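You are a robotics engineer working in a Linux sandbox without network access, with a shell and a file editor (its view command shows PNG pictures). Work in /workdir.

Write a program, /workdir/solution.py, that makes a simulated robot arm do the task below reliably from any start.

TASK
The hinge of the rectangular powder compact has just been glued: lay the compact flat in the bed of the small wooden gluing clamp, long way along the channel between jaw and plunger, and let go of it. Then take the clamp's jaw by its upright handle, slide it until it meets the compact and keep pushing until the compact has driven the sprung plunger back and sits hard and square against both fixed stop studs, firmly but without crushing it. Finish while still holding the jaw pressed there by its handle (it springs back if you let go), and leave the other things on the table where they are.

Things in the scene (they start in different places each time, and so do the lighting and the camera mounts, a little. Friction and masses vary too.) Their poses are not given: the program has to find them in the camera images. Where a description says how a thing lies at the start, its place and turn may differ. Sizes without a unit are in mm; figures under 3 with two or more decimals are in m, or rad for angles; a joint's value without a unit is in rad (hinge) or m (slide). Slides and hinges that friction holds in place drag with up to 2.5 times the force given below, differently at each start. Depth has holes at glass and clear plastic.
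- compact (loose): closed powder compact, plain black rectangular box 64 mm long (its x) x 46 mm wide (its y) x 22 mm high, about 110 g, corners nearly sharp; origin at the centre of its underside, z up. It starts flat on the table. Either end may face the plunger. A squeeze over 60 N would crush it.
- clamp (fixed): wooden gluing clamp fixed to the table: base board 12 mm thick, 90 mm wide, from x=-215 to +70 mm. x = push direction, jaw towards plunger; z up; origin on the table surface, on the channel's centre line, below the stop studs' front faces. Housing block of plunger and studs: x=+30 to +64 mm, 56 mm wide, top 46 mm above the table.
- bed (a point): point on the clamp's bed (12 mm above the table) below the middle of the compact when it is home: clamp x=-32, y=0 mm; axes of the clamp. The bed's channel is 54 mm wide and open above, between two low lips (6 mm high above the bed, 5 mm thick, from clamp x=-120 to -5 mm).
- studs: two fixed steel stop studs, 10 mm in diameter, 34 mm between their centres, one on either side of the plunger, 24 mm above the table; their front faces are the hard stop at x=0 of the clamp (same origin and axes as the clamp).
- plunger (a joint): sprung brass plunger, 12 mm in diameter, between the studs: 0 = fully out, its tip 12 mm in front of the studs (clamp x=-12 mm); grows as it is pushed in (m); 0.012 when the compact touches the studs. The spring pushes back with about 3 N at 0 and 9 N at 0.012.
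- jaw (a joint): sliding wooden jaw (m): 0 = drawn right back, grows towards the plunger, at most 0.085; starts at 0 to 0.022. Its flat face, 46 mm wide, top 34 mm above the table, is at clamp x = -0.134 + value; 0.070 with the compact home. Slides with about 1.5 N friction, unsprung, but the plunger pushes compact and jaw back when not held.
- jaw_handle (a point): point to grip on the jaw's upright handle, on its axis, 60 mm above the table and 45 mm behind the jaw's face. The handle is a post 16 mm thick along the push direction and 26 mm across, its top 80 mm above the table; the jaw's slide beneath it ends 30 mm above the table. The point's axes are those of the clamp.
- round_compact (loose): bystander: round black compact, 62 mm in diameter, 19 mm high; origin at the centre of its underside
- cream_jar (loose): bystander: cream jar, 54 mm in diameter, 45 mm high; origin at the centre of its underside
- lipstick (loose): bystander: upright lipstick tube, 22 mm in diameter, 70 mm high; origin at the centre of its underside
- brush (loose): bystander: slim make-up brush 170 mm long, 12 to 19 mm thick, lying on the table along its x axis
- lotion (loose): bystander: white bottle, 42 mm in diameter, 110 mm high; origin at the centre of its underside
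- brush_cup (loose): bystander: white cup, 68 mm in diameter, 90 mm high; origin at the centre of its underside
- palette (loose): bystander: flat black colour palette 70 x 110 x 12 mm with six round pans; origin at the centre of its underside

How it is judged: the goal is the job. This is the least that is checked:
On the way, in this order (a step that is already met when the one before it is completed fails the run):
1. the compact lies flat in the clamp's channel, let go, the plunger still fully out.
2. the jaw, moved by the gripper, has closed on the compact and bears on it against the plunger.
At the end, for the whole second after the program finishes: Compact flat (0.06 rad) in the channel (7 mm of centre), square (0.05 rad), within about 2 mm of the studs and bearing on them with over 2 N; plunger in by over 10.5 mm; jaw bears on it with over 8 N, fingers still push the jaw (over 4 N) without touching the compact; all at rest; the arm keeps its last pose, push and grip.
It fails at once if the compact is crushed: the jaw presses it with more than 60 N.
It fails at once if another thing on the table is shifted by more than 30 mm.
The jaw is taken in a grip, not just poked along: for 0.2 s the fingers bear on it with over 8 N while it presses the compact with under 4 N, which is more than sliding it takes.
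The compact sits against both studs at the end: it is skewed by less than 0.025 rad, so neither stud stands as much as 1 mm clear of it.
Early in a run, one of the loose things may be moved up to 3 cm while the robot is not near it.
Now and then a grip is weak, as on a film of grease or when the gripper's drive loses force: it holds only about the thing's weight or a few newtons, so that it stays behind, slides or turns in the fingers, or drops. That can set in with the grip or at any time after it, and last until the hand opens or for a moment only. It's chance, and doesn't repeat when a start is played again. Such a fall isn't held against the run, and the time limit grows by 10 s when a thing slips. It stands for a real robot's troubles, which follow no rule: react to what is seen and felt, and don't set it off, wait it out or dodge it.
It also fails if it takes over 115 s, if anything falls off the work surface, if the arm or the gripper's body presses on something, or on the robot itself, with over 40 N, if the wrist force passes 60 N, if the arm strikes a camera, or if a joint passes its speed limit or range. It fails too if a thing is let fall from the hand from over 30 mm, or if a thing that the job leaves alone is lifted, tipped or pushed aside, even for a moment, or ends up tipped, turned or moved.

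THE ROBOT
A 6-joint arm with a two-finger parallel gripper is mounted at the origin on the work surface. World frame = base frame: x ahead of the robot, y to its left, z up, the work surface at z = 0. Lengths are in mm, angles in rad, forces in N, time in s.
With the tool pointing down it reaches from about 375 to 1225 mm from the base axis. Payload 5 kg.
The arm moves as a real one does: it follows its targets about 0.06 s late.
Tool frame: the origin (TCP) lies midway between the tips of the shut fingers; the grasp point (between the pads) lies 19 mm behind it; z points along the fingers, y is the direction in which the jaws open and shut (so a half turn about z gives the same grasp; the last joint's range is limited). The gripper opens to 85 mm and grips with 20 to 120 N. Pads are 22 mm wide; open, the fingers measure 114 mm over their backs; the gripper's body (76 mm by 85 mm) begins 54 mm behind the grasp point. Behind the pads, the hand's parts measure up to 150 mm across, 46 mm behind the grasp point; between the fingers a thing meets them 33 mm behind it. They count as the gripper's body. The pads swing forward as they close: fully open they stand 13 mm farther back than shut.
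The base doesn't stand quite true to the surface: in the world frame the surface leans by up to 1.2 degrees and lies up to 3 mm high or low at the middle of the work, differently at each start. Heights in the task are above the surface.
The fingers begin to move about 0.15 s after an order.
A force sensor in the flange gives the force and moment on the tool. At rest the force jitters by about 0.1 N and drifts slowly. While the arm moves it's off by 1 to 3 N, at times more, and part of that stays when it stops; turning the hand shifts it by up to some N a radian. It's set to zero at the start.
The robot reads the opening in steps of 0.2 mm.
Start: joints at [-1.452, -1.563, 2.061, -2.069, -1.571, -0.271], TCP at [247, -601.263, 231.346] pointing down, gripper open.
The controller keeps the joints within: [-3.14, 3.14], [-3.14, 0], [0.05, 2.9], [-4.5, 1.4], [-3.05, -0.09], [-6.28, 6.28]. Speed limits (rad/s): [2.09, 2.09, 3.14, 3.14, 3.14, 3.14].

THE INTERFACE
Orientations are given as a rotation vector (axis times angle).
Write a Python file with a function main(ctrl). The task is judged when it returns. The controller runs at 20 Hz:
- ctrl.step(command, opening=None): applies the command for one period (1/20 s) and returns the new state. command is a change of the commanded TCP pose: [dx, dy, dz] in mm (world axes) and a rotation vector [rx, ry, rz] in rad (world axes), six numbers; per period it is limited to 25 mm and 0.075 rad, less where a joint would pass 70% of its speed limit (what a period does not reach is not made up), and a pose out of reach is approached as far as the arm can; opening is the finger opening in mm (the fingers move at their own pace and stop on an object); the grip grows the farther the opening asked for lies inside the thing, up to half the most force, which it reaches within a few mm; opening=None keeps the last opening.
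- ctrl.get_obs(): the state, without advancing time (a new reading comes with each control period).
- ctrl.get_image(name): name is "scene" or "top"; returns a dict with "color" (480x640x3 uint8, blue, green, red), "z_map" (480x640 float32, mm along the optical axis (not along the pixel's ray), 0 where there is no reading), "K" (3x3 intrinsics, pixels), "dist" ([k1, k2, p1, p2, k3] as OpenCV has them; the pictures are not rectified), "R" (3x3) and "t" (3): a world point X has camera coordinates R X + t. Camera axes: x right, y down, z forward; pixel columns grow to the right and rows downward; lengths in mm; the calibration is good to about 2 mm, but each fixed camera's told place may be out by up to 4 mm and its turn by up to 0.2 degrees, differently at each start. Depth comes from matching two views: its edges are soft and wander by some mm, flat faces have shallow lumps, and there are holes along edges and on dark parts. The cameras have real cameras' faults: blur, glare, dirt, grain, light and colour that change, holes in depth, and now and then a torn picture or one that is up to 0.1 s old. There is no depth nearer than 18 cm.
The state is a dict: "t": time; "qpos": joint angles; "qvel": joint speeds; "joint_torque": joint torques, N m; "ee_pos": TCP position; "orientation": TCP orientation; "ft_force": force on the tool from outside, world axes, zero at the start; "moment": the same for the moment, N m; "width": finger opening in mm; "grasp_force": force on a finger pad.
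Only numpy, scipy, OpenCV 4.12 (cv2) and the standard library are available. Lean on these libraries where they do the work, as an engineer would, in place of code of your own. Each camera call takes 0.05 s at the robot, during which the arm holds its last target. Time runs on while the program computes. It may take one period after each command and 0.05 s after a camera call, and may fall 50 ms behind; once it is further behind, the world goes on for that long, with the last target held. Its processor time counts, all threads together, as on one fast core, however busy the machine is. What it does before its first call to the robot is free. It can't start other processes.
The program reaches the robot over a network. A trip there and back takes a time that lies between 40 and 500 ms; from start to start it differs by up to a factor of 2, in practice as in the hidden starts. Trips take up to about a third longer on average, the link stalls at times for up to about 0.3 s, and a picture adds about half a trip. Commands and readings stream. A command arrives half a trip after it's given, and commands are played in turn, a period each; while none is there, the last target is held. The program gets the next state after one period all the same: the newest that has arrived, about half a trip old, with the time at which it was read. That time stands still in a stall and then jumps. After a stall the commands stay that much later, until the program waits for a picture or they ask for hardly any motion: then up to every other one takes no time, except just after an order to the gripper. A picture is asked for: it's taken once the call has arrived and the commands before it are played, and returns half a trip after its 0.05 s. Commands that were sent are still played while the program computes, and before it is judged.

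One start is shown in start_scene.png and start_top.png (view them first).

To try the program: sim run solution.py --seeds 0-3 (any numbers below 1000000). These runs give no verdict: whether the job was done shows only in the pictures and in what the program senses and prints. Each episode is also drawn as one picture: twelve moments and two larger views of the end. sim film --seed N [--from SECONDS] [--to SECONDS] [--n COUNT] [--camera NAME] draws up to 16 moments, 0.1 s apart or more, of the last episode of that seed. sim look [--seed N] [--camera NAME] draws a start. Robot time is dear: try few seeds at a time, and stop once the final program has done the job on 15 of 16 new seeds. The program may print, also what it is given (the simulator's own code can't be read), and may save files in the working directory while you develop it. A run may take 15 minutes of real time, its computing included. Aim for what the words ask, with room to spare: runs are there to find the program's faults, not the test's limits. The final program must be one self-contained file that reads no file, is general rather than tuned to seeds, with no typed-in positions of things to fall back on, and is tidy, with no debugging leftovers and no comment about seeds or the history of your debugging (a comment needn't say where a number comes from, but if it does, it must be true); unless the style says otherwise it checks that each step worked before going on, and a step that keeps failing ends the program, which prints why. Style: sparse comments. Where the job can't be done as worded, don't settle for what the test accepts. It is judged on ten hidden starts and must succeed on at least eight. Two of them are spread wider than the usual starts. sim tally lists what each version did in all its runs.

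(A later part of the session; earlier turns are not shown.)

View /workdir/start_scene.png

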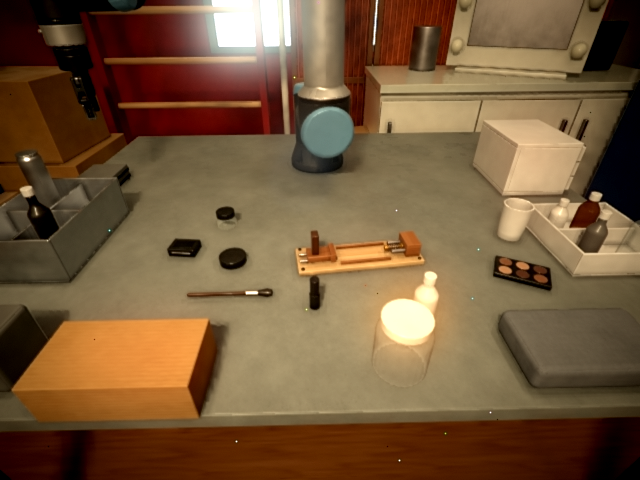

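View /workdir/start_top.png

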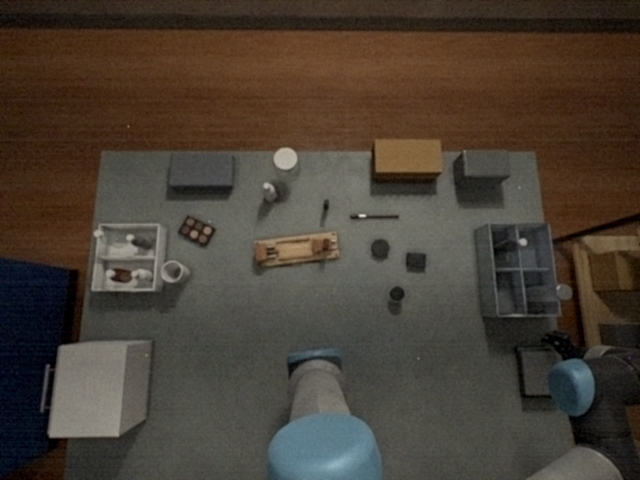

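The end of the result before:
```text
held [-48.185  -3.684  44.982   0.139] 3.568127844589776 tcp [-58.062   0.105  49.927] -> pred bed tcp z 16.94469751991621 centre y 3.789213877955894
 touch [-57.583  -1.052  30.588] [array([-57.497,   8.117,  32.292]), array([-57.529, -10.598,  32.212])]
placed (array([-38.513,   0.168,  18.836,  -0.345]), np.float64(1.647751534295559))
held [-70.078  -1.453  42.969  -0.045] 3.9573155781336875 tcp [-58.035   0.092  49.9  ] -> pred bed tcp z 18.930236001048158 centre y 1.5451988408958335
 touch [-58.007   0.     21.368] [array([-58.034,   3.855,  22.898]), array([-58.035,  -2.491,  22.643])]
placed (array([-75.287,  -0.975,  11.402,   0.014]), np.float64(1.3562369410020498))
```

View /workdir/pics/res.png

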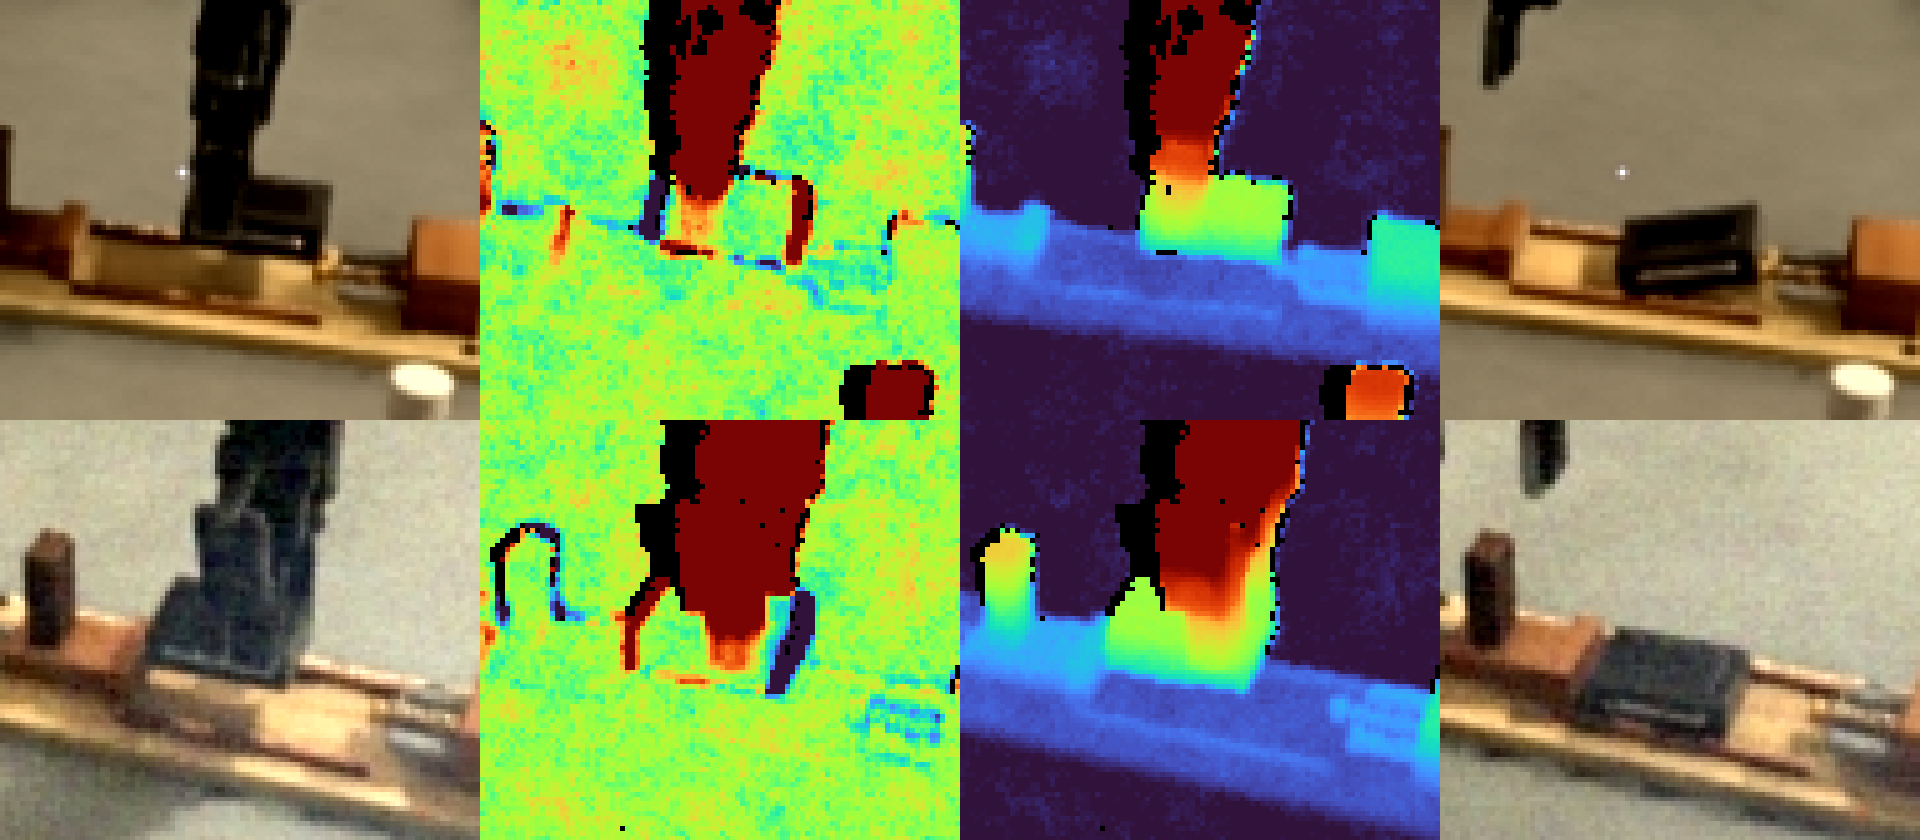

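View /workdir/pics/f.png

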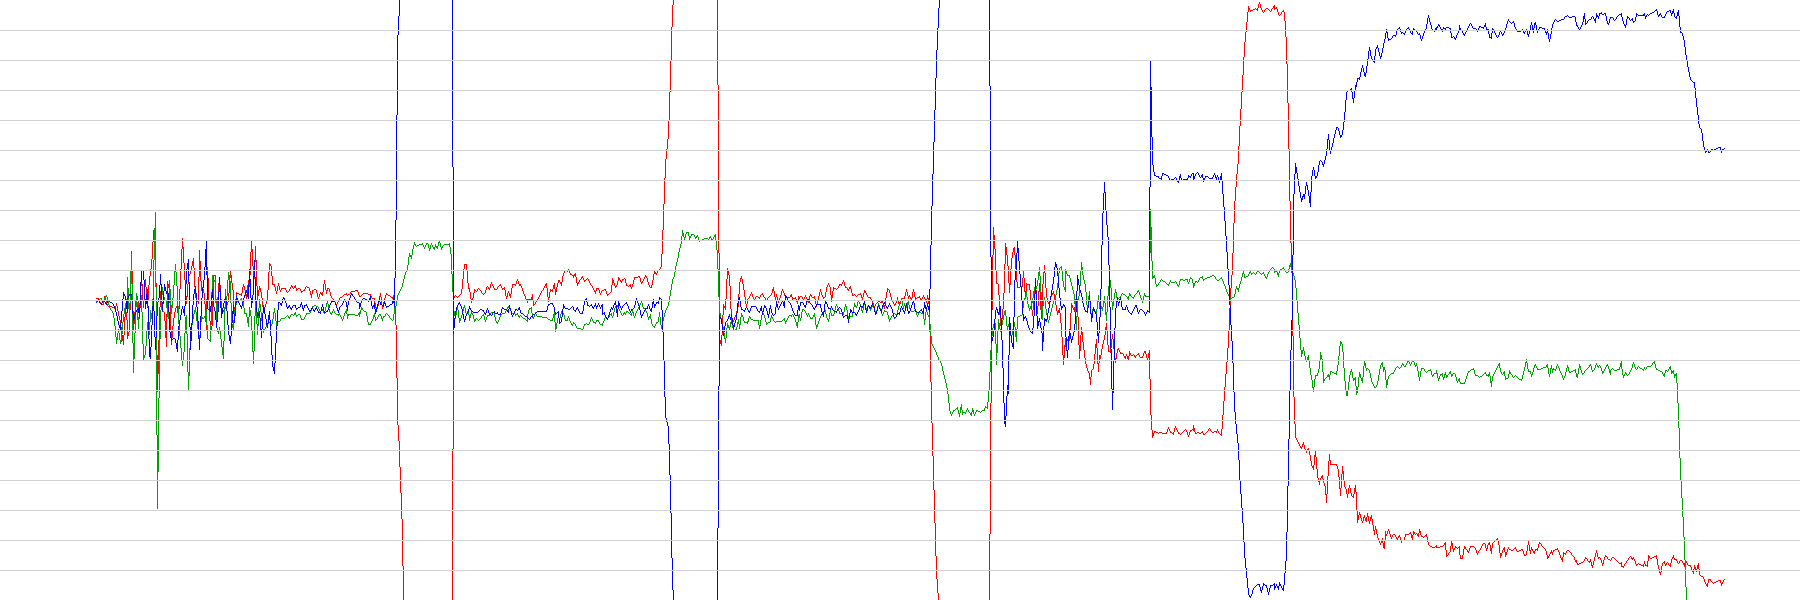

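```bash
cd /workdir; cat > solution.py <<'E'
"""Lay the powder compact in the gluing clamp, then press it home with the jaw.

Lengths are in mm. Poses are in the table frame: the world frame, levelled to the surface the cameras see.
"""
import copy
import itertools
from collections import namedtuple

import cv2
import numpy as np
from scipy.optimize import least_squares
from scipy.spatial.transform import Rotation as Rot

cv2.setNumThreads(1)

RATE = 20
UP = np.array([0.0, 0.0, 1.0])
TOOL_DOWN = Rot.from_rotvec([np.pi, 0, 0])

AREA = np.array([[250.0, -600.0], [1000.0, 600.0]])
MIDDLE = np.append(AREA.mean(0), 0)
GRID = 3.0
NEAREST_REACH = 400.0

HALF = np.array([32.0, 23.0, 11.0])
BED = 12.0
LIP = 6.0
JAW_FACE = -134.0
JAW_HOME = 70.0
PLUNGER_TRAVEL = 12.0
HANDLE_BACK = 45.0
HANDLE_THICKNESS = 16.0
HANDLE_HOME = JAW_FACE + JAW_HOME - HANDLE_BACK

GRIP_DEPTH = 3.0        # TCP below the compact's centre; the fingertips then stay above the lips
COMPACT_GRIP = 45.2     # opening that squeezes the compact with about 20 N
HANDLE_GRIP = 8.0
HANDLE_OPEN = 42.0
HANDLE_TCP_HEIGHT = 43.0
HOVER = 63.0            # TCP above the compact's top while looking at it
PUSH = 27.0             # N on the handle at the end
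PUSH_TOLERANCE = 4.0
PUSH_STIFFNESS = 30.0   # N/mm, arm against the studs
MAX_MISFIT = 3.5

# Boxes are rows of x0, x1, y0, y1, z0, z1 in the solid's own frame.
Solid = namedtuple("Solid", "origin rot boxes")
COMPACT_BOXES = np.array([np.c_[-HALF, HALF].ravel()])


class Failure(Exception):
    """A step did not work."""


def turn(yaw):
    return Rot.from_rotvec([0, 0, yaw])


def yaw_of(rot):
    x = rot.apply([1, 0, 0])
    return np.arctan2(x[1], x[0])


def lean_of(rot):
    return np.arccos(min(1.0, abs(rot.apply(UP)[2])))


def at_height(p, z):
    return np.array([p[0], p[1], z])


def to_local(solid, p):
    return solid.rot.inv().apply(p - solid.origin)


def from_local(solid, p):
    return solid.origin + solid.rot.apply(p)


def corners_of(solid):
    return from_local(solid, [c for b in solid.boxes for c in itertools.product(b[:2], b[2:4], b[4:])])


def gap_to(solid, points):
    p = to_local(solid, points)[:, None]
    outside = np.maximum(solid.boxes[:, ::2] - p, p - solid.boxes[:, 1::2])
    return np.linalg.norm(np.maximum(outside, 0), axis=2).min(1)


def clamp_solid(x, y, yaw, jaw):
    face = JAW_FACE + jaw
    post = face - HANDLE_BACK
    return Solid(np.array([x, y, 0]), turn(yaw), np.array([
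        [-215, 70, -45, 45, 0, BED],
        [30, 64, -28, 28, 0, 46],
        [-120, -5, 27, 32, 0, BED + LIP], [-120, -5, -32, -27, 0, BED + LIP],
        [0, 30, 13, 21, 20, 28], [0, 30, -21, -13, 20, 28],
        [-PLUNGER_TRAVEL, 30, -5, 5, 19, 29],
        [face - 10, face, -23, 23, 0, 34], [face - 62, face, -20, 20, 0, 30],
        [post - 8, post + 8, -13, 13, 0, 80]]))


def compact_solid(centre, rot):
    return Solid(np.asarray(centre, float), rot, COMPACT_BOXES)


def finger_solid(tcp, rot, opening):
    """The fingers and knuckles, roughly; rot is the hand's turn away from pointing straight down."""
    w = opening / 2
    tip = 13 * (opening / 85) ** 2.5
    side = np.array([[-11, 11, w, w + 7, tip, tip + 20], [-11, 11, w, w + 13, tip + 20, tip + 45],
                     [-18, 18, 0, w + 24, tip + 45, tip + 80]])
    return Solid(tcp, rot, np.vstack([side, side[:, [0, 1, 3, 2, 4, 5]] * [1, 1, -1, -1, 1, 1]]))


# ---------------------------------------------------------------- seeing

class Camera:
    """A fixed depth camera, with its latest picture as points in the table frame."""

    def __init__(self, ctrl, name, frames):
        self.ctrl, self.name = ctrl, name
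        image = self.grab(frames)
        self.K, self.dist, self.R = image["K"], image["dist"], image["R"]
        rows, cols = np.indices(self.depth.shape)
        xy = cv2.undistortPoints(np.dstack([cols, rows]).reshape(-1, 1, 2).astype(np.float32), self.K, self.dist)
        self.rays = cv2.convertPointsToHomogeneous(xy).reshape(*self.depth.shape, 3) @ self.R
        self.eye = -self.R.T @ image["t"]
        self.level()

    def grab(self, frames):
        images = [self.ctrl.get_image(self.name) for _ in range(frames)]
        z = np.array([im["z_map"] for im in images])
        count = (z > 0).sum(0)
        self.depth = z.sum(0) / np.maximum(count, 1)
        self.valid = (count > 0) & (np.where(z > 0, np.abs(z - self.depth), 0).max(0) < 15)
        return images[0]

    def points(self):
        return self.eye + self.rays[self.valid] * self.depth[self.valid, None]

    def level(self):
        p = self.points()[::5]
        p = p[((p[:, :2] > AREA[0]) & (p[:, :2] < AREA[1])).all(1)] - MIDDLE
        A = np.c_[p[:, :2], np.ones(len(p))]
        self.plane = np.zeros(3)
        for band in (25, 12, 7, 5, 4):
            near = np.abs(p[:, 2] - A @ self.plane) < band
            self.plane = np.linalg.lstsq(A[near], p[near, 2], rcond=None)[0]
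        origin, tilt = table_frame(self.plane)
        tilt = tilt.as_matrix()
        self.eye, self.rays, self.R = (self.eye - origin) @ tilt, self.rays @ tilt, self.R @ tilt

    def window(self, points, margin):
        px = cv2.projectPoints(points, cv2.Rodrigues(self.R)[0], -self.R @ self.eye, self.K, self.dist)[0][:, 0]
        size = np.array(self.depth.shape[::-1])
        lo = np.clip(px.min(0) - margin, 0, size - 2).astype(int)
        hi = np.clip(px.max(0) + margin + 1, lo + 2, size).astype(int)
        return np.s_[lo[1]:hi[1], lo[0]:hi[0]]

    def seen(self, win):
        return self.eye[2] + self.rays[win][..., 2] * self.depth[win]

    def render(self, win, solids):
        """The height at which each pixel's ray meets the solids or the table."""
        rays = self.rays[win]
        depth = -self.eye[2] / rays[..., 2]
        for solid in solids:
            eye = to_local(solid, self.eye)
            inverse = np.ascontiguousarray(np.moveaxis(1 / (rays @ solid.rot.as_matrix() + 1e-9), 2, 0), np.float32)
            for box in solid.boxes:
                a, b = ((box[k::2] - eye).astype(np.float32)[:, None, None] * inverse for k in (0, 1))
                near, far = np.minimum(a, b).max(0), np.maximum(a, b).min(0)
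                depth = np.where(near < far, np.minimum(near, depth), depth)
        return cv2.GaussianBlur(self.eye[2] + rays[..., 2] * depth, (0, 0), 0.8)


def table_frame(plane):
    tilt = Rot.from_rotvec([plane[1], -plane[0], 0])
    return MIDDLE + plane[2] * UP - tilt.apply(MIDDLE), tilt


def cell_of(xy):
    return np.floor((xy - AREA[0]) / GRID).astype(int)


def height_map(points):
    shape = cell_of(AREA[1])
    ij = cell_of(points[:, :2])
    inside = ((ij >= 0) & (ij < shape)).all(1)
    cells = np.ravel_multi_index(ij[inside].T, shape)
    total, count = (cv2.GaussianBlur(np.bincount(cells, w, shape.prod()).reshape(shape).astype(np.float32), (0, 0), 0.7)
                    for w in (np.maximum(points[inside, 2], -10), None))
    return total / np.maximum(count, 1e-3)


def match_outline(heights, boxes, angles, count, near=None):
    """The (x, y, yaw) at which the boxes, seen from above, best match the height map."""
    lo, hi = boxes[:, [0, 2]].min(0) - 9, boxes[:, [1, 3]].max(0) + 9
    middle = (lo + hi) / 2
    n = int(np.hypot(*(hi - lo)) / 2 / GRID) + 1
    offsets = np.moveaxis(np.mgrid[-n:n + 1, -n:n + 1], 0, 2) * GRID
    heights = np.minimum(heights, 50)
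    costs = []
    for angle in angles:
        q = offsets @ turn(angle).as_matrix()[:2, :2] + middle
        mask = ((q > lo) & (q < hi)).all(2).astype(np.float32)
        tops = [min(b[5] - boxes[:, 4].min(), 50) * ((q > b[[0, 2]]) & (q < b[[1, 3]])).all(2) for b in boxes]
        model = cv2.GaussianBlur(np.max(tops, 0).astype(np.float32), (0, 0), 1) * mask
        cost = cv2.filter2D(heights ** 2, -1, mask) - 2 * cv2.filter2D(heights, -1, model) + (model ** 2).sum()
        costs.append(cost / mask.sum())
    cost, best = np.min(costs, 0), np.argmin(costs, 0)
    places = AREA[0] + (np.moveaxis(np.indices(cost.shape), 0, 2) + 0.5) * GRID
    if near is not None:
        cost[np.linalg.norm(places - near[:2], axis=2) > 50] = np.inf
    found = []
    for _ in range(count):
        ij = np.unravel_index(cost.argmin(), cost.shape)
        yaw = angles[best[ij]]
        found.append(np.append(places[ij] - turn(yaw).apply([*middle, 0])[:2], yaw))
        cost[np.linalg.norm(places - places[ij], axis=2) < 40] = np.inf
    return found


def fit(cameras, model, guesses, steps):
    """Fit model(params), a list of solids whose first is the one sought, to the depth pictures.

    Returns the params and the misfit: the median height error over the pixels that the first solid accounts for.
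    """
    guesses, steps = np.array(guesses, float), np.array(steps, float)
    outline = np.vstack([corners_of(model(g)[0]) for g in guesses])
    views = [(c, w, c.valid[w], c.seen(w)) for c in cameras for w in [c.window(outline, 6)]]

    def errors(solids):
        return np.concatenate([(c.render(w, solids) - seen)[valid] for c, w, valid, seen in views])

    start = min(guesses, key=lambda g: np.minimum(np.abs(errors(model(g))), 12).sum())

    def residual(s):
        return errors(model(start + s * steps))

    def jacobian(s):
        return np.transpose([(residual(s + e) - residual(s - e)) / 2 for e in np.eye(len(s))])

    s = np.zeros(len(steps))
    for loss, scale in (("soft_l1", 4), ("cauchy", 5)):
        s = least_squares(residual, s, jacobian, loss=loss, f_scale=scale, max_nfev=8, ftol=1e-3).x
    params = start + s * steps
    error = errors(model(params))
    own = np.abs(error - errors(model(params)[1:])) > 2
    return params, np.median(np.abs(error[own])) if own.sum() > 40 else np.inf


def fit_compact(cameras, guess, others):
    """Refine a compact's whole pose. Returns it with its z axis on the upper side, and the misfit."""
    def model(p):
        return [compact_solid(guess.origin + p[:3], Rot.from_rotvec(p[3:]) * guess.rot), *others]

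    params, misfit = fit(cameras, model, [np.zeros(6)], [1.5, 1.5, 1.5, 0.06, 0.06, 0.06])
    compact = model(params)[0]
    if compact.rot.apply(UP)[2] < 0:
        compact = compact_solid(compact.origin, compact.rot * TOOL_DOWN)
    return compact, misfit


# ---------------------------------------------------------------- moving

class Arm:
    """Moves in the table frame. An orientation is the hand's turn away from pointing straight down."""

    def __init__(self, ctrl, plane):
        self.ctrl = ctrl
        self.origin, self.tilt = table_frame(plane)
        self.read(ctrl.get_obs())
        self.pos = self.tcp
        self.rot = self.tilt.inv() * Rot.from_rotvec(self.obs["orientation"]) * TOOL_DOWN

    def read(self, obs):
        self.obs = obs
        self.tcp = self.tilt.inv().apply(obs["ee_pos"] - self.origin)
        self.force = self.tilt.inv().apply(obs["ft_force"])
        self.width, self.grip = obs["width"], obs["grasp_force"]

    def recalibrate(self, offset):
        """The cameras see the hand this far from where it was thought to be."""
        self.origin = self.origin - self.tilt.apply(offset)
        self.pos, self.tcp = self.pos + offset, self.tcp + offset

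    def step(self, pos=None, rot=None, opening=None):
        pos, rot = self.pos if pos is None else pos, self.rot if rot is None else rot
        change = self.tilt.apply([pos - self.pos, (rot * self.rot.inv()).as_rotvec()])
        last = self.obs["t"]
        self.read(self.ctrl.step(change.ravel(), opening))
        self.pos, self.rot, self.fresh = pos, rot, self.obs["t"] > last

    def wait(self, seconds, opening=None):
        end = self.obs["t"] + seconds
        self.step(opening=opening)
        while self.obs["t"] < end:
            self.step()

    def mean_force(self):
        forces = []
        for _ in range(4):
            self.step()
            forces.append(self.force)
        return np.mean(forces, 0)

    def move(self, pos, rot=None, speed=300.0, opening=None, check=None):
        p0, r0 = self.pos, self.rot
        swing = np.zeros(3) if rot is None else (rot * r0.inv()).as_rotvec()
        seconds = max(1.5 * np.linalg.norm(pos - p0) / speed, 1.5 * np.linalg.norm(swing) / 1.2,
                      np.sqrt(np.linalg.norm(pos - p0) / 200), 0.2)
        for u in np.linspace(0, 1, int(seconds * RATE) + 2)[1:]:
            u = u * u * (3 - 2 * u)
            self.step(p0 + (pos - p0) * u, Rot.from_rotvec(swing * u) * r0, opening)
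            if check:
                check()

    def arrive(self):
        for _ in range(3 * RATE):
            self.step()
            if np.linalg.norm(self.tcp - self.pos) < 1.5 and np.abs(self.obs["qvel"]).max() < 0.01:
                return
        raise Failure("the arm did not reach its target")

    def creep(self, velocity):
        """One period of slow motion; none while the link stalls, as contact could not be felt then."""
        self.step(self.pos + velocity / RATE * self.fresh)

    def fingers(self, opening):
        """Order an opening and wait until the fingers have come to rest."""
        self.wait(0.8, opening)
        for _ in range(12):
            width, grip = self.width, self.grip
            self.wait(0.15)
            if abs(self.width - width) < 0.3 and abs(self.grip - grip) < 2 and (grip > 1 or abs(width - opening) < 2):
                return

    def nearest(self, rot):
        """Of two grasps half a turn apart, the one that leaves the last joint nearer its middle."""
        def last_joint(r):
            return abs(self.obs["qpos"][5] - (r * self.rot.inv()).as_rotvec()[2])

        return min(rot, rot * turn(np.pi), key=lambda r: (r * self.rot.inv()).magnitude() + 0.1 * last_joint(r))


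# ---------------------------------------------------------------- the job

class Job:
    def __init__(self, ctrl):
        self.scene, self.top = self.cameras = Camera(ctrl, "scene", 2), Camera(ctrl, "top", 2)
        self.arm = Arm(ctrl, (self.scene.plane + self.top.plane) / 2)
        self.park = self.arm.pos
        self.find_clamp()
        self.find_compact()

    def find_clamp(self):
        heights = height_map(self.top.points())
        rough = match_outline(heights, clamp_solid(0, 0, 0, 11).boxes, np.radians(np.arange(0, 360, 6)), 1)[0]
        guesses = [[*rough, jaw] for jaw in (3, 11, 19)]
        fits, misfits = zip(*(fit([c], lambda p: [clamp_solid(*p)], guesses, [1.5, 1.5, 0.01, 2]) for c in self.cameras))
        if max(misfits) > 2 * MAX_MISFIT or np.linalg.norm(fits[0][:2] - fits[1][:2]) > 20:
            raise Failure("the clamp was not found")
        *self.clamp_pose, self.jaw = np.mean(fits, 0)
        for camera, own in zip(self.cameras, fits):
            camera.eye[:2] += self.clamp_pose[:2] - own[:2]

    @property
    def clamp(self):
        return clamp_solid(*self.clamp_pose, self.jaw)

    def find_compact(self):
        points = self.top.points()
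        self.compact, misfit = self.flat_compact(self.cameras, points, 3)
        if misfit > 2 * MAX_MISFIT:
            raise Failure("the compact was not found")
        self.backdrop = self.obstacles = height_map(points[gap_to(self.compact, points) > 9])

    def flat_compact(self, cameras, points, count, near=None):
        def model(p):
            return [compact_solid([p[0], p[1], HALF[2]], turn(p[2])), self.clamp]

        places = match_outline(height_map(points), COMPACT_BOXES, np.radians(np.arange(0, 180, 10)), count, near)
        fits = [fit(cameras, model, [p, p + [0, 0, np.pi / 2]], [1.5, 1.5, 0.05]) for p in places]
        params, misfit = min(fits, key=lambda f: f[1])
        return model(params)[0], misfit

    def look(self, frames=2):
        self.arm.wait(0.2)
        self.scene.grab(frames)
        self.arm.step()

    def clear_heights(self):
        """Per map cell, the lowest level at which a held compact, the fingers and the knuckles pass over."""
        def grown(radius):
            size = 2 * int(radius / GRID) + 1
            return cv2.dilate(self.obstacles, cv2.getStructuringElement(cv2.MORPH_ELLIPSE, (size, size)))

        return np.maximum(grown(52), grown(90) - 55) + 13

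    @staticmethod
    def level_along(clear, path):
        line = np.vstack([np.linspace(a[:2], b[:2], 40) for a, b in zip(path, path[1:])])
        return clear[tuple(np.clip(cell_of(line), 0, np.array(clear.shape) - 1).T)].max()

    def travel(self, pos, rot, opening, level):
        """Empty-handed: up, across and down."""
        arm = self.arm
        level = max(level, pos[2], arm.pos[2], min(self.level_along(self.clear_heights(), [arm.pos, pos]), self.park[2]))
        if level > arm.pos[2] + 1:
            arm.move(at_height(arm.pos, level))
        arm.move(at_height(pos, level), arm.nearest(rot), speed=400, opening=opening)
        if level > pos[2] + 1:
            arm.move(pos)

    # ------------------------------------------------------------ the compact

    def search(self):
        """Clear the cameras' view and find the compact wherever and however it has come to lie."""
        self.travel(self.park, self.arm.rot, 64, self.park[2])
        self.look()
        self.top.grab(2)
        heights = height_map(self.top.points())
        new = np.where(heights < 90, np.maximum(heights - self.backdrop, 0), 0).astype(np.float32)
        stances = [(Rot.identity(), HALF[2]), (Rot.from_rotvec([np.pi / 2, 0, 0]), HALF[1]),
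                   (Rot.from_rotvec([0, np.pi / 2, 0]), HALF[0])]
        fits = []
        for stance, half_height in stances:
            extent = np.abs(stance.apply(HALF))
            outline = np.array([np.c_[-extent, extent].ravel()])
            for x, y, yaw in match_outline(new, outline, np.radians(np.arange(0, 180, 12)), 2):
                i, j = cell_of(np.array([x, y]))
                z = max(np.median(heights[max(i - 2, 0):i + 3, max(j - 2, 0):j + 3]) - half_height, half_height)
                if new[i, j] > 6:
                    fits.append(fit_compact(self.cameras, compact_solid([x, y, z], turn(yaw) * stance), [self.clamp]))
        self.compact, misfit = min(fits, key=lambda f: f[1], default=(self.compact, np.inf))
        if misfit > MAX_MISFIT:
            raise Failure("the compact is nowhere to be seen")

    def choose_grasp(self, points):
        """TCP, orientation and opening across the compact's width that keep the fingers clear of its neighbours."""
        compact = self.compact
        points = points[(points[:, 2] > 7) & (np.linalg.norm(points - compact.origin, axis=1) < 120)]
        points = points[gap_to(compact, points) > 7]
        rot = self.arm.nearest(compact.rot)
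        options = []
        for opening, shift in itertools.product((66, 58), (0, 8, -8, 16, -16)):
            tcp = from_local(compact, [shift, 0, -GRIP_DEPTH])
            gaps = np.sort(gap_to(finger_solid(tcp, rot, opening), points)) if len(points) > 5 else np.full(6, np.inf)
            options.append((min(gaps[5], 8) - 0.1 * abs(shift) + 0.1 * opening, gaps[5], tcp, opening))
        _, gap, tcp, opening = max(options, key=lambda o: o[0])
        if gap < 1:
            raise Failure("there is no room for the fingers beside the compact")
        return tcp, rot, opening

    def pick(self):
        arm = self.arm
        if lean_of(self.compact.rot) > 0.7:
            raise Failure("the compact stands on its edge")
        hover = self.compact.origin + (HALF[2] + HOVER) * UP
        hover[2] = max(hover[2], self.level_along(self.clear_heights(), [hover, hover]) + 10)
        self.travel(hover, turn(yaw_of(self.compact.rot)), 66, 150)

        self.look()
        points = self.scene.points()
        points = points[points[:, 2] < hover[2] - 8]
        if self.compact.origin[2] < HALF[2] + 3:
            self.compact, misfit = self.flat_compact([self.scene], points, 1, near=self.compact.origin)
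        else:
            self.compact, misfit = fit_compact([self.scene], self.compact, [self.clamp])
        if misfit > MAX_MISFIT:
            raise Failure("the compact is not where it was")
        self.obstacles = np.maximum(self.backdrop, height_map(points[gap_to(self.compact, points) > 9]))

        tcp, rot, opening = self.choose_grasp(points)
        arm.move(tcp + rot.apply(UP) * (hover[2] - tcp[2] - 10), rot, opening=opening)
        arm.move(tcp, speed=100)
        arm.fingers(COMPACT_GRIP)
        if arm.grip < 10 or abs(arm.width - 2 * HALF[1]) > 2:
            raise Failure(f"no firm grip on the compact ({arm.grip:.0f} N at {arm.width:.1f} mm)")

    def check_holding(self):
        if self.arm.grip < 0.3 and self.arm.width < 2 * HALF[1] - 0.3:
            raise Failure("the compact slipped out of the fingers")

    def lay_point(self):
        return from_local(self.clamp, [(JAW_FACE + self.jaw - PLUNGER_TRAVEL) / 2, 0, BED + HALF[2]])

    def carry(self):
        """Take the lowest way to the channel, so that a dropped compact falls little and onto bare table."""
        arm, goal, clear = self.arm, self.lay_point(), self.clear_heights()
        start = arm.pos
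        middle = (start + goal) / 2
        paths = [[start, goal]] + [[start, middle + [dx, dy, 0], goal]
                                   for dx, dy in itertools.product(range(-210, 211, 30), repeat=2)
                                   if np.hypot(*(middle[:2] + [dx, dy])) > NEAREST_REACH + 30]

        def cost(path):
            return self.level_along(clear, path) + 0.08 * np.linalg.norm(np.diff(path, axis=0), axis=1).sum() + len(path)

        path = min(paths, key=cost)
        level = max(self.level_along(clear, path) + HALF[2] - GRIP_DEPTH, start[2] + 15)
        arm.move(at_height(start, level), speed=120, check=self.check_holding)
        for p in path[1:]:
            arm.move(at_height(p, level), arm.nearest(self.clamp.rot), speed=280, check=self.check_holding)
        arm.move(goal + 32 * UP, speed=120, check=self.check_holding)

    def measure_held(self):
        """See the held compact over the channel. The fingers centre it, which ties the camera to the arm sideways.

        Returns the compact's centre from the TCP, and its pitch, both in the clamp's axes.
        """
        arm, clamp = self.arm, self.clamp
        self.look(3)
        self.check_holding()

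        def model(p):
            x, y, z, pitch, hand_x = p
            return [compact_solid(arm.tcp + clamp.rot.apply([x, y, z]), clamp.rot * Rot.from_rotvec([0, pitch, 0])),
                    finger_solid(arm.tcp + clamp.rot.apply([hand_x, y, 0]), clamp.rot, 2 * HALF[1]), clamp]

        guesses = [[x, 0, GRIP_DEPTH - drop, pitch, 0]
                   for x in (-16, -8, 0, 8, 16) for drop in (0, 6) for pitch in (-0.6, -0.3, 0, 0.3, 0.6)]
        (x, y, z, pitch, hand_x), misfit = fit([self.scene], model, guesses, [1.5, 1.5, 1.5, 0.04, 1.5])
        if misfit > MAX_MISFIT or abs(y) > 10:
            raise Failure("the compact is not seen in the fingers")
        arm.recalibrate(clamp.rot.apply([0, y, 0]))
        return np.array([x, 0, z]), pitch

    def lower(self, offset, pitch, nudge):
        """Lower the held compact until it is felt to land. False if it lands too soon, as on a lip."""
        arm, clamp = self.arm, self.clamp
        righting = np.clip(-pitch, -0.3, 0.3) if abs(pitch) > 0.08 else 0.0
        fix = Rot.from_rotvec([0, righting, 0])
        left = abs(pitch + righting) if righting else 0.0
        droop = HALF[0] * np.sin(left) + HALF[2] * (np.cos(left) - 1)
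        target = self.lay_point() + clamp.rot.apply([0, nudge, droop] - fix.apply(offset))
        arm.move(at_height(target, arm.pos[2]), clamp.rot * fix * clamp.rot.inv() * arm.rot)
        arm.move(target + (LIP + 2) * UP, speed=60, check=self.check_holding)
        arm.arrive()
        free = arm.mean_force()[2]
        while arm.force[2] - free < 2.5 and arm.pos[2] > target[2] - 4:
            arm.creep(-UP * (2.5 if arm.pos[2] > target[2] + 2 else 1.2))
        landing = arm.tcp[2] - target[2]
        arm.move(at_height(arm.pos, max(arm.pos[2], arm.tcp[2])))
        return landing < LIP - 2

    def lay(self):
        arm = self.arm
        above, rot = arm.pos, arm.rot
        for nudge in (0, 2.5, -2.5):
            if self.lower(*self.measure_held(), nudge):
                arm.fingers(58)
                return
            arm.move(at_height(arm.pos, above[2]), rot, speed=100)
        raise Failure("the compact does not go down into the channel")

    def in_channel(self):
        x, y, z = to_local(self.clamp, self.compact.origin)
        skew = np.sin(yaw_of(self.compact.rot) - self.clamp_pose[2])
        return (JAW_FACE + self.jaw + HALF[0] - 4 < x < -PLUNGER_TRAVEL - HALF[0] + 4 and abs(y) < 5.5
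                and abs(z - BED - HALF[2]) < 2.5 and abs(skew) < 0.16 and lean_of(self.compact.rot) < 0.1)

    def handle_point(self, z):
        # Slightly ahead of the handle, so that the closing fingers never force the jaw against its rear stop.
        return from_local(self.clamp, [JAW_FACE + max(self.jaw, 5) - HANDLE_BACK + 1, 0, z])

    def go_over_handle(self):
        self.travel(self.handle_point(110), self.clamp.rot * turn(np.pi / 2), HANDLE_OPEN, 110)

    def load(self):
        """Bring the compact into the channel, starting afresh from wherever it ends up after a mishap."""
        arm = self.arm
        for _ in range(4):
            try:
                self.pick()
                self.carry()
                self.lay()
                self.go_over_handle()
                self.look()
                self.compact, misfit = fit_compact([self.scene], compact_solid(self.lay_point(), self.clamp.rot), [self.clamp])
                if misfit < MAX_MISFIT and self.in_channel():
                    return
                raise Failure("the compact is not lying flat in the channel")
            except Failure as trouble:
                print(f"{arm.obs['t']:.1f} s: {trouble}")
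                if arm.width < 55:
                    arm.fingers(58)
            self.search()
            if self.in_channel():
                self.go_over_handle()
                return
        raise Failure("the compact could not be laid in the channel")

    # ------------------------------------------------------------ the jaw

    def check_handle(self):
        if self.arm.grip < 20 or abs(self.arm.width - HANDLE_THICKNESS) > 3:
            raise Failure(f"no firm grip on the handle ({self.arm.grip:.0f} N at {self.arm.width:.1f} mm)")

    def to_go(self, tcp):
        return HANDLE_HOME - to_local(self.clamp, tcp)[0]

    def push(self):
        """With the handle between the open fingers: grip it, slide the jaw up and press the compact home."""
        arm = self.arm
        ahead = self.clamp.rot.apply([1, 0, 0])
        arm.wait(0.8)
        zero = arm.mean_force()
        arm.fingers(HANDLE_GRIP)
        self.check_handle()
        pushes = []

        def feel():
            self.check_handle()
            pushes.append((zero - arm.force) @ ahead)

        def advance(speed):
            load = arm.force - zero
            sideways = load - (load @ ahead) * ahead
            arm.creep(speed * ahead + np.clip(0.02 * sideways, -0.3, 0.3))
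            feel()

        arm.move(arm.pos + ahead * max(self.to_go(arm.pos) - PLUNGER_TRAVEL - 6, 0), speed=25, check=feel)
        friction = np.clip(np.median(pushes[len(pushes) // 2:]), 1.5, 4.5)
        while self.to_go(arm.pos) > 6 and np.mean(pushes[-3:]) < friction + 5.5:
            advance(3.0)
        while pushes[-1] < friction + 13:
            if self.to_go(arm.pos) < -10:
                raise Failure("the jaw meets no stop")
            advance(0.9)

        for _ in range(8):
            for _ in range(RATE):
                advance(0.0)
            error = PUSH - np.mean(pushes[-3:])
            if abs(error) < PUSH_TOLERANCE:
                return lambda: (zero - arm.force) @ ahead
            arm.move(arm.pos + ahead * error / PUSH_STIFFNESS, check=feel)
        raise Failure("the push does not settle")

    def press(self):
        arm = self.arm
        ahead = self.clamp.rot.apply([1, 0, 0])
        arm.move(self.handle_point(HANDLE_TCP_HEIGHT), speed=100)
        start = self.to_go(arm.pos)
        for _ in range(4):
            try:
                push = self.push()
                if abs(self.to_go(arm.tcp)) > 8:
                    raise Failure(f"the jaw is stuck {self.to_go(arm.tcp):.0f} mm short of home")
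                self.check_handle()
                print(f"{arm.obs['t']:.1f} s: the compact is home, pressed with {push():.0f} N")
                return
            except Failure as trouble:
                print(f"{arm.obs['t']:.1f} s: {trouble}")
            lag = max(arm.width - HANDLE_THICKNESS, 0) / 2
            back = min(max(self.to_go(arm.tcp) + lag, PLUNGER_TRAVEL + 6), start)
            arm.move(arm.pos + ahead * (self.to_go(arm.pos) - back), speed=40)
            arm.fingers(HANDLE_OPEN)
        raise Failure("the compact could not be pressed home")


def main(ctrl):
    try:
        job = Job(ctrl)
        job.load()
        job.press()
    except Failure as trouble:
        print(f"Gave up: {trouble}")
E
cat > dbg.py <<'E'

# ---- development wrapper
import pickle, time
np.set_printoptions(precision=2, suppress=True, linewidth=200)
_fit = fit
_T = [None]
def fit(cameras, model, guesses, steps):
    r = _fit(cameras, model, guesses, steps)
    print('   fit', [c.name for c in cameras], r[0], '%.2f' % r[1]); return r
LOG = []; IMS = []; EV = []
class Spy:
    def __init__(s, c): s.c = c
    def get_obs(s): return s.c.get_obs()
    def get_image(s, n):
        im = s.c.get_image(n); IMS.append((n, s.c.get_obs(), im)); return im
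    def step(s, c, op=None):
        o = s.c.step(c, op); LOG.append(np.r_[o['t'], o['ee_pos'], o['ft_force'], o['width'], o['grasp_force'], c]); return o
def _wrap(name):
    f = getattr(Job, name)
    def g(self, *a, **k):
        r = f(self, *a, **k); A = self.arm
        print('%5.1f %s' % (A.obs['t'], name), 'tcp_c', to_local(self.clamp, A.tcp), 'F', self.clamp.rot.inv().apply(A.force), 'w %.1f g %.1f' % (A.width, A.grip),
              (r if name in ('lower', 'in_channel') else ''), (to_local(self.clamp, self.compact.origin), round(lean_of(self.compact.rot), 3)) if name == 'in_channel' else '')
        return r
    setattr(Job, name, g)
for n in ('pick', 'carry', 'lower', 'in_channel', 'push', 'search', 'find_compact'): _wrap(n)
_main = main
def main(ctrl):
    try: _main(Spy(ctrl))
    finally:
        key = '%d' % abs(IMS[0][2]['t'][0] * 1000)
        print('key', key)
        pickle.dump((LOG, IMS), open('/workdir/data/r_%s.pkl' % key, 'wb'))
E
cat > go.sh <<'E'
cat solution.py dbg.py > dev.py; sim run dev.py --seeds $1
E
sh go.sh 0-3
```

```text
seed 0: ran (50.68 s, 1.52 s of it while the program computed)
  peaks (forces smoothed over 0.04 s; joint_speed as a share of its limit): {'wrist_N': 24.17, 'joint_speed': 0.43}
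  printed:
       fit ['scene'] [629.55 103.69   1.18  17.15] 0.95
       fit ['top'] [636.76 104.38   1.18  18.08] 1.97
       fit ['scene', 'top'] [ 446.1  -112.27    1.59] 1.33
       fit ['scene', 'top'] [ 618.7  -176.52    2.9 ] 3.63
       fit ['scene', 'top'] [609.67 446.2    1.57] 7.65
      2.9 find_compact tcp_c [-796.57   90.93  233.9 ] F [-0.13 -0.13 -0.07] w 85.3 g 0.0  
       fit ['scene'] [ 446.61 -113.18    1.64] 0.78
     11.4 pick tcp_c [-271.84   89.84    8.15] F [ 0.54 -1.62  4.53] w 45.5 g 18.7  
     14.7 carry tcp_c [-73.45   8.89  97.04] F [-0.44 -7.02 -1.77] w 45.5 g 18.6  
       fit ['scene'] [-0.96 -0.25  2.88  0.02 -4.77] 1.55
     23.7 lower tcp_c [-63.18  -0.17  20.31] F [-1.63 -3.7   6.83] w 45.5 g 19.3 True 
       fit ['scene'] [ 0.04  0.19 -0.24  0.01 -0.    0.06] 0.84
     29.2 in_channel tcp_c [-160.37    0.01  110.  ] F [-3.49  5.69 -0.5 ] w 41.9 g 0.0 True (array([-64.  ,   0.04,  22.76]), np.float64(0.009))
     48.9 push tcp_c [-108.45    0.15   43.18] F [-27.5    7.01   2.87] w 15.3 g 59.7  
    48.9 s: the compact is home, pressed with 24 N
    key 45367
seed 1: ran (46.45 s, 1.44 s of it while the program computed)
  peaks (forces smoothed over 0.04 s; joint_speed as a share of its limit): {'wrist_N': 23.67, 'joint_speed': 0.42}
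  printed:
       fit ['scene'] [628.64 279.28   1.93   6.24] 1.05
       fit ['top'] [624.79 285.73   1.93   5.28] 2.30
       fit ['scene', 'top'] [ 458.27 -135.7     1.09] 1.20
       fit ['scene', 'top'] [ 537.9  -333.59    2.62] 3.44
       fit ['scene', 'top'] [666.15 426.17   3.09] 7.50
      2.1 find_compact tcp_c [-693.86  667.88  229.63] F [ 0.14 -0.1   0.07] w 85.3 g 0.0  
       fit ['scene'] [ 482.8  -146.32    1.1 ] 0.90
     10.1 pick tcp_c [-351.8   284.42    8.15] F [1.17 4.92 2.99] w 45.5 g 19.0  
     13.9 carry tcp_c [-70.05  -0.16  94.08] F [ 0.13 -0.46 -1.12] w 45.5 g 19.0  
       fit ['scene'] [ 0.43 -0.01  5.61 -0.02  7.54] 1.71
     20.7 lower tcp_c [-70.6   -0.17  19.35] F [0.07 2.16 6.68] w 45.5 g 19.9 True 
       fit ['scene'] [ 0.18 -0.01 -0.32 -0.    0.01  0.03] 0.75
     25.7 in_channel tcp_c [-172.25   -0.01  110.  ] F [ 7.23 -4.36 -0.09] w 41.9 g 0.0 True (array([-70.19,  -0.16,  22.68]), np.float64(0.015))
     44.8 push tcp_c [-112.09    0.05   43.12] F [-16.39  -2.4   -2.5 ] w 15.3 g 59.4  
    44.8 s: the compact is home, pressed with 24 N
    key 82153
seed 2: ran (46.1 s, 1.24 s of it while the program computed)
  peaks (forces smoothed over 0.04 s; joint_speed as a share of its limit): {'wrist_N': 25.56, 'joint_speed': 0.45}
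  printed:
       fit ['scene'] [514.66 266.47   1.24  12.91] 1.08
       fit ['top'] [519.64 264.68   1.25  13.68] 2.07
       fit ['scene', 'top'] [ 577.45 -202.1     0.96] 1.23
       fit ['scene', 'top'] [ 461.49 -181.53    1.57] 3.58
       fit ['scene', 'top'] [617.21 412.41   1.79] 7.47
      2.1 find_compact tcp_c [-903.84  -20.94  242.79] F [-0.14 -0.13  0.1 ] w 85.3 g 0.0  
       fit ['scene'] [ 592.88 -192.43    0.95] 1.09
      9.7 pick tcp_c [-409.79 -218.3     8.11] F [-2.01  1.69  2.91] w 45.5 g 18.3  
     13.1 carry tcp_c [-66.73 -14.59  49.51] F [-1.03  0.62 -0.66] w 45.5 g 18.3  
       fit ['scene'] [ 0.69 -0.75  4.28  0.01 -1.66] 1.28
     21.2 lower tcp_c [-67.03  -0.01  19.32] F [-2.07  2.37  4.22] w 45.5 g 18.9 True 
       fit ['scene'] [ 0.46  0.15 -0.53  0.03  0.03 -0.02] 0.93
     26.3 in_channel tcp_c [-164.71    0.02  109.99] F [1.73 0.77 0.16] w 41.9 g 0.0 True (array([-66.07,  -0.39,  22.47]), np.float64(0.04))
     44.5 push tcp_c [-109.27   -0.07   43.15] F [-21.91   0.5    4.76] w 15.3 g 59.8  
    44.5 s: the compact is home, pressed with 24 N
    key 20750
seed 3: ran (50.66 s, 1.01 s of it while the program computed)
  peaks (forces smoothed over 0.04 s; joint_speed as a share of its limit): {'wrist_N': 23.8, 'joint_speed': 0.41}
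  printed:
       fit ['scene'] [556.02 113.59   1.64   1.67] 0.97
       fit ['top'] [557.23 110.84   1.64   4.31] 2.33
       fit ['scene', 'top'] [ 573.56 -219.3     1.3 ] 1.16
       fit ['scene', 'top'] [ 547.45 -359.5     0.88] 3.49
       fit ['scene', 'top'] [656.8  431.02   1.49] 7.46
      2.4 find_compact tcp_c [-689.61  353.62  244.04] F [-0.12 -0.08  0.04] w 85.3 g 0.0  
       fit ['scene'] [ 596.01 -226.59    1.29] 0.83
     10.1 pick tcp_c [-340.8  -15.8    8.1] F [-0.89 -0.51  1.96] w 45.5 g 18.1  
     13.2 carry tcp_c [-79.13 -44.62  45.81] F [-0.06  0.66 -1.9 ] w 45.5 g 18.1  
       fit ['scene'] [-2.1  -1.16  4.08 -0.03 -1.62] 1.25
     20.9 lower tcp_c [-69.45  -0.2   20.42] F [0.44 2.94 9.71] w 45.5 g 19.3 True 
       fit ['scene'] [-0.07  0.    0.11 -0.    0.   -0.  ] 0.96
     26.2 in_channel tcp_c [-173.01    0.02  109.99] F [ 0.8  2.  -0.2] w 41.9 g 0.0 True (array([-71.5 ,   0.07,  23.11]), np.float64(0.002))
     48.9 push tcp_c [-107.28   -0.34   43.34] F [-23.46   4.14  -1.92] w 15.3 g 59.2  
    48.9 s: the compact is home, pressed with 23 N
    key 36047
seed 0 drawn, picture: /workdir/pics/film_14_0.png
seed 1 drawn, picture: /workdir/pics/film_14_1.png
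seed 2 drawn, picture: /workdir/pics/film_14_2.png
seed 3 drawn, picture: /workdir/pics/film_14_3.png
4 run
```

View /workdir/pics/film_14_1.png

```bash
cd /workdir; cat > plot.py <<'E'
import pickle,sys,numpy as np,cv2
rows=[]
for k in sys.argv[1:]:
    L=np.array(pickle.load(open(f'data/r_{k}.pkl','rb'))[0]);t=L[:,0];sc=1800/max(55,t[-1])
    im=np.full((400,1800,3),255,'u1')
    for y in range(-30,31,5): cv2.line(im,(0,200+6*y),(1800,200+6*y),(220,220,220))
    for x in range(0,115,5): cv2.putText(im,str(x),(int(x*sc),395),0,.4,(0,0,0))
    for v,c in ((L[:,4],(0,0,255)),(L[:,5],(0,160,0)),(L[:,6],(255,0,0)),(L[:,7]/2,(0,0,0)),(L[:,8]/2,(200,0,200)),(L[:,3]/5-30,(0,180,220))):
        cv2.polylines(im,[np.c_[t*sc,200-v*6].astype(int)],0,c)
    rows.append(im)
cv2.imwrite('pics/f.png',np.vstack(rows))
E
python3 plot.py 45367 82153 36047
```

View /workdir/pics/f.png

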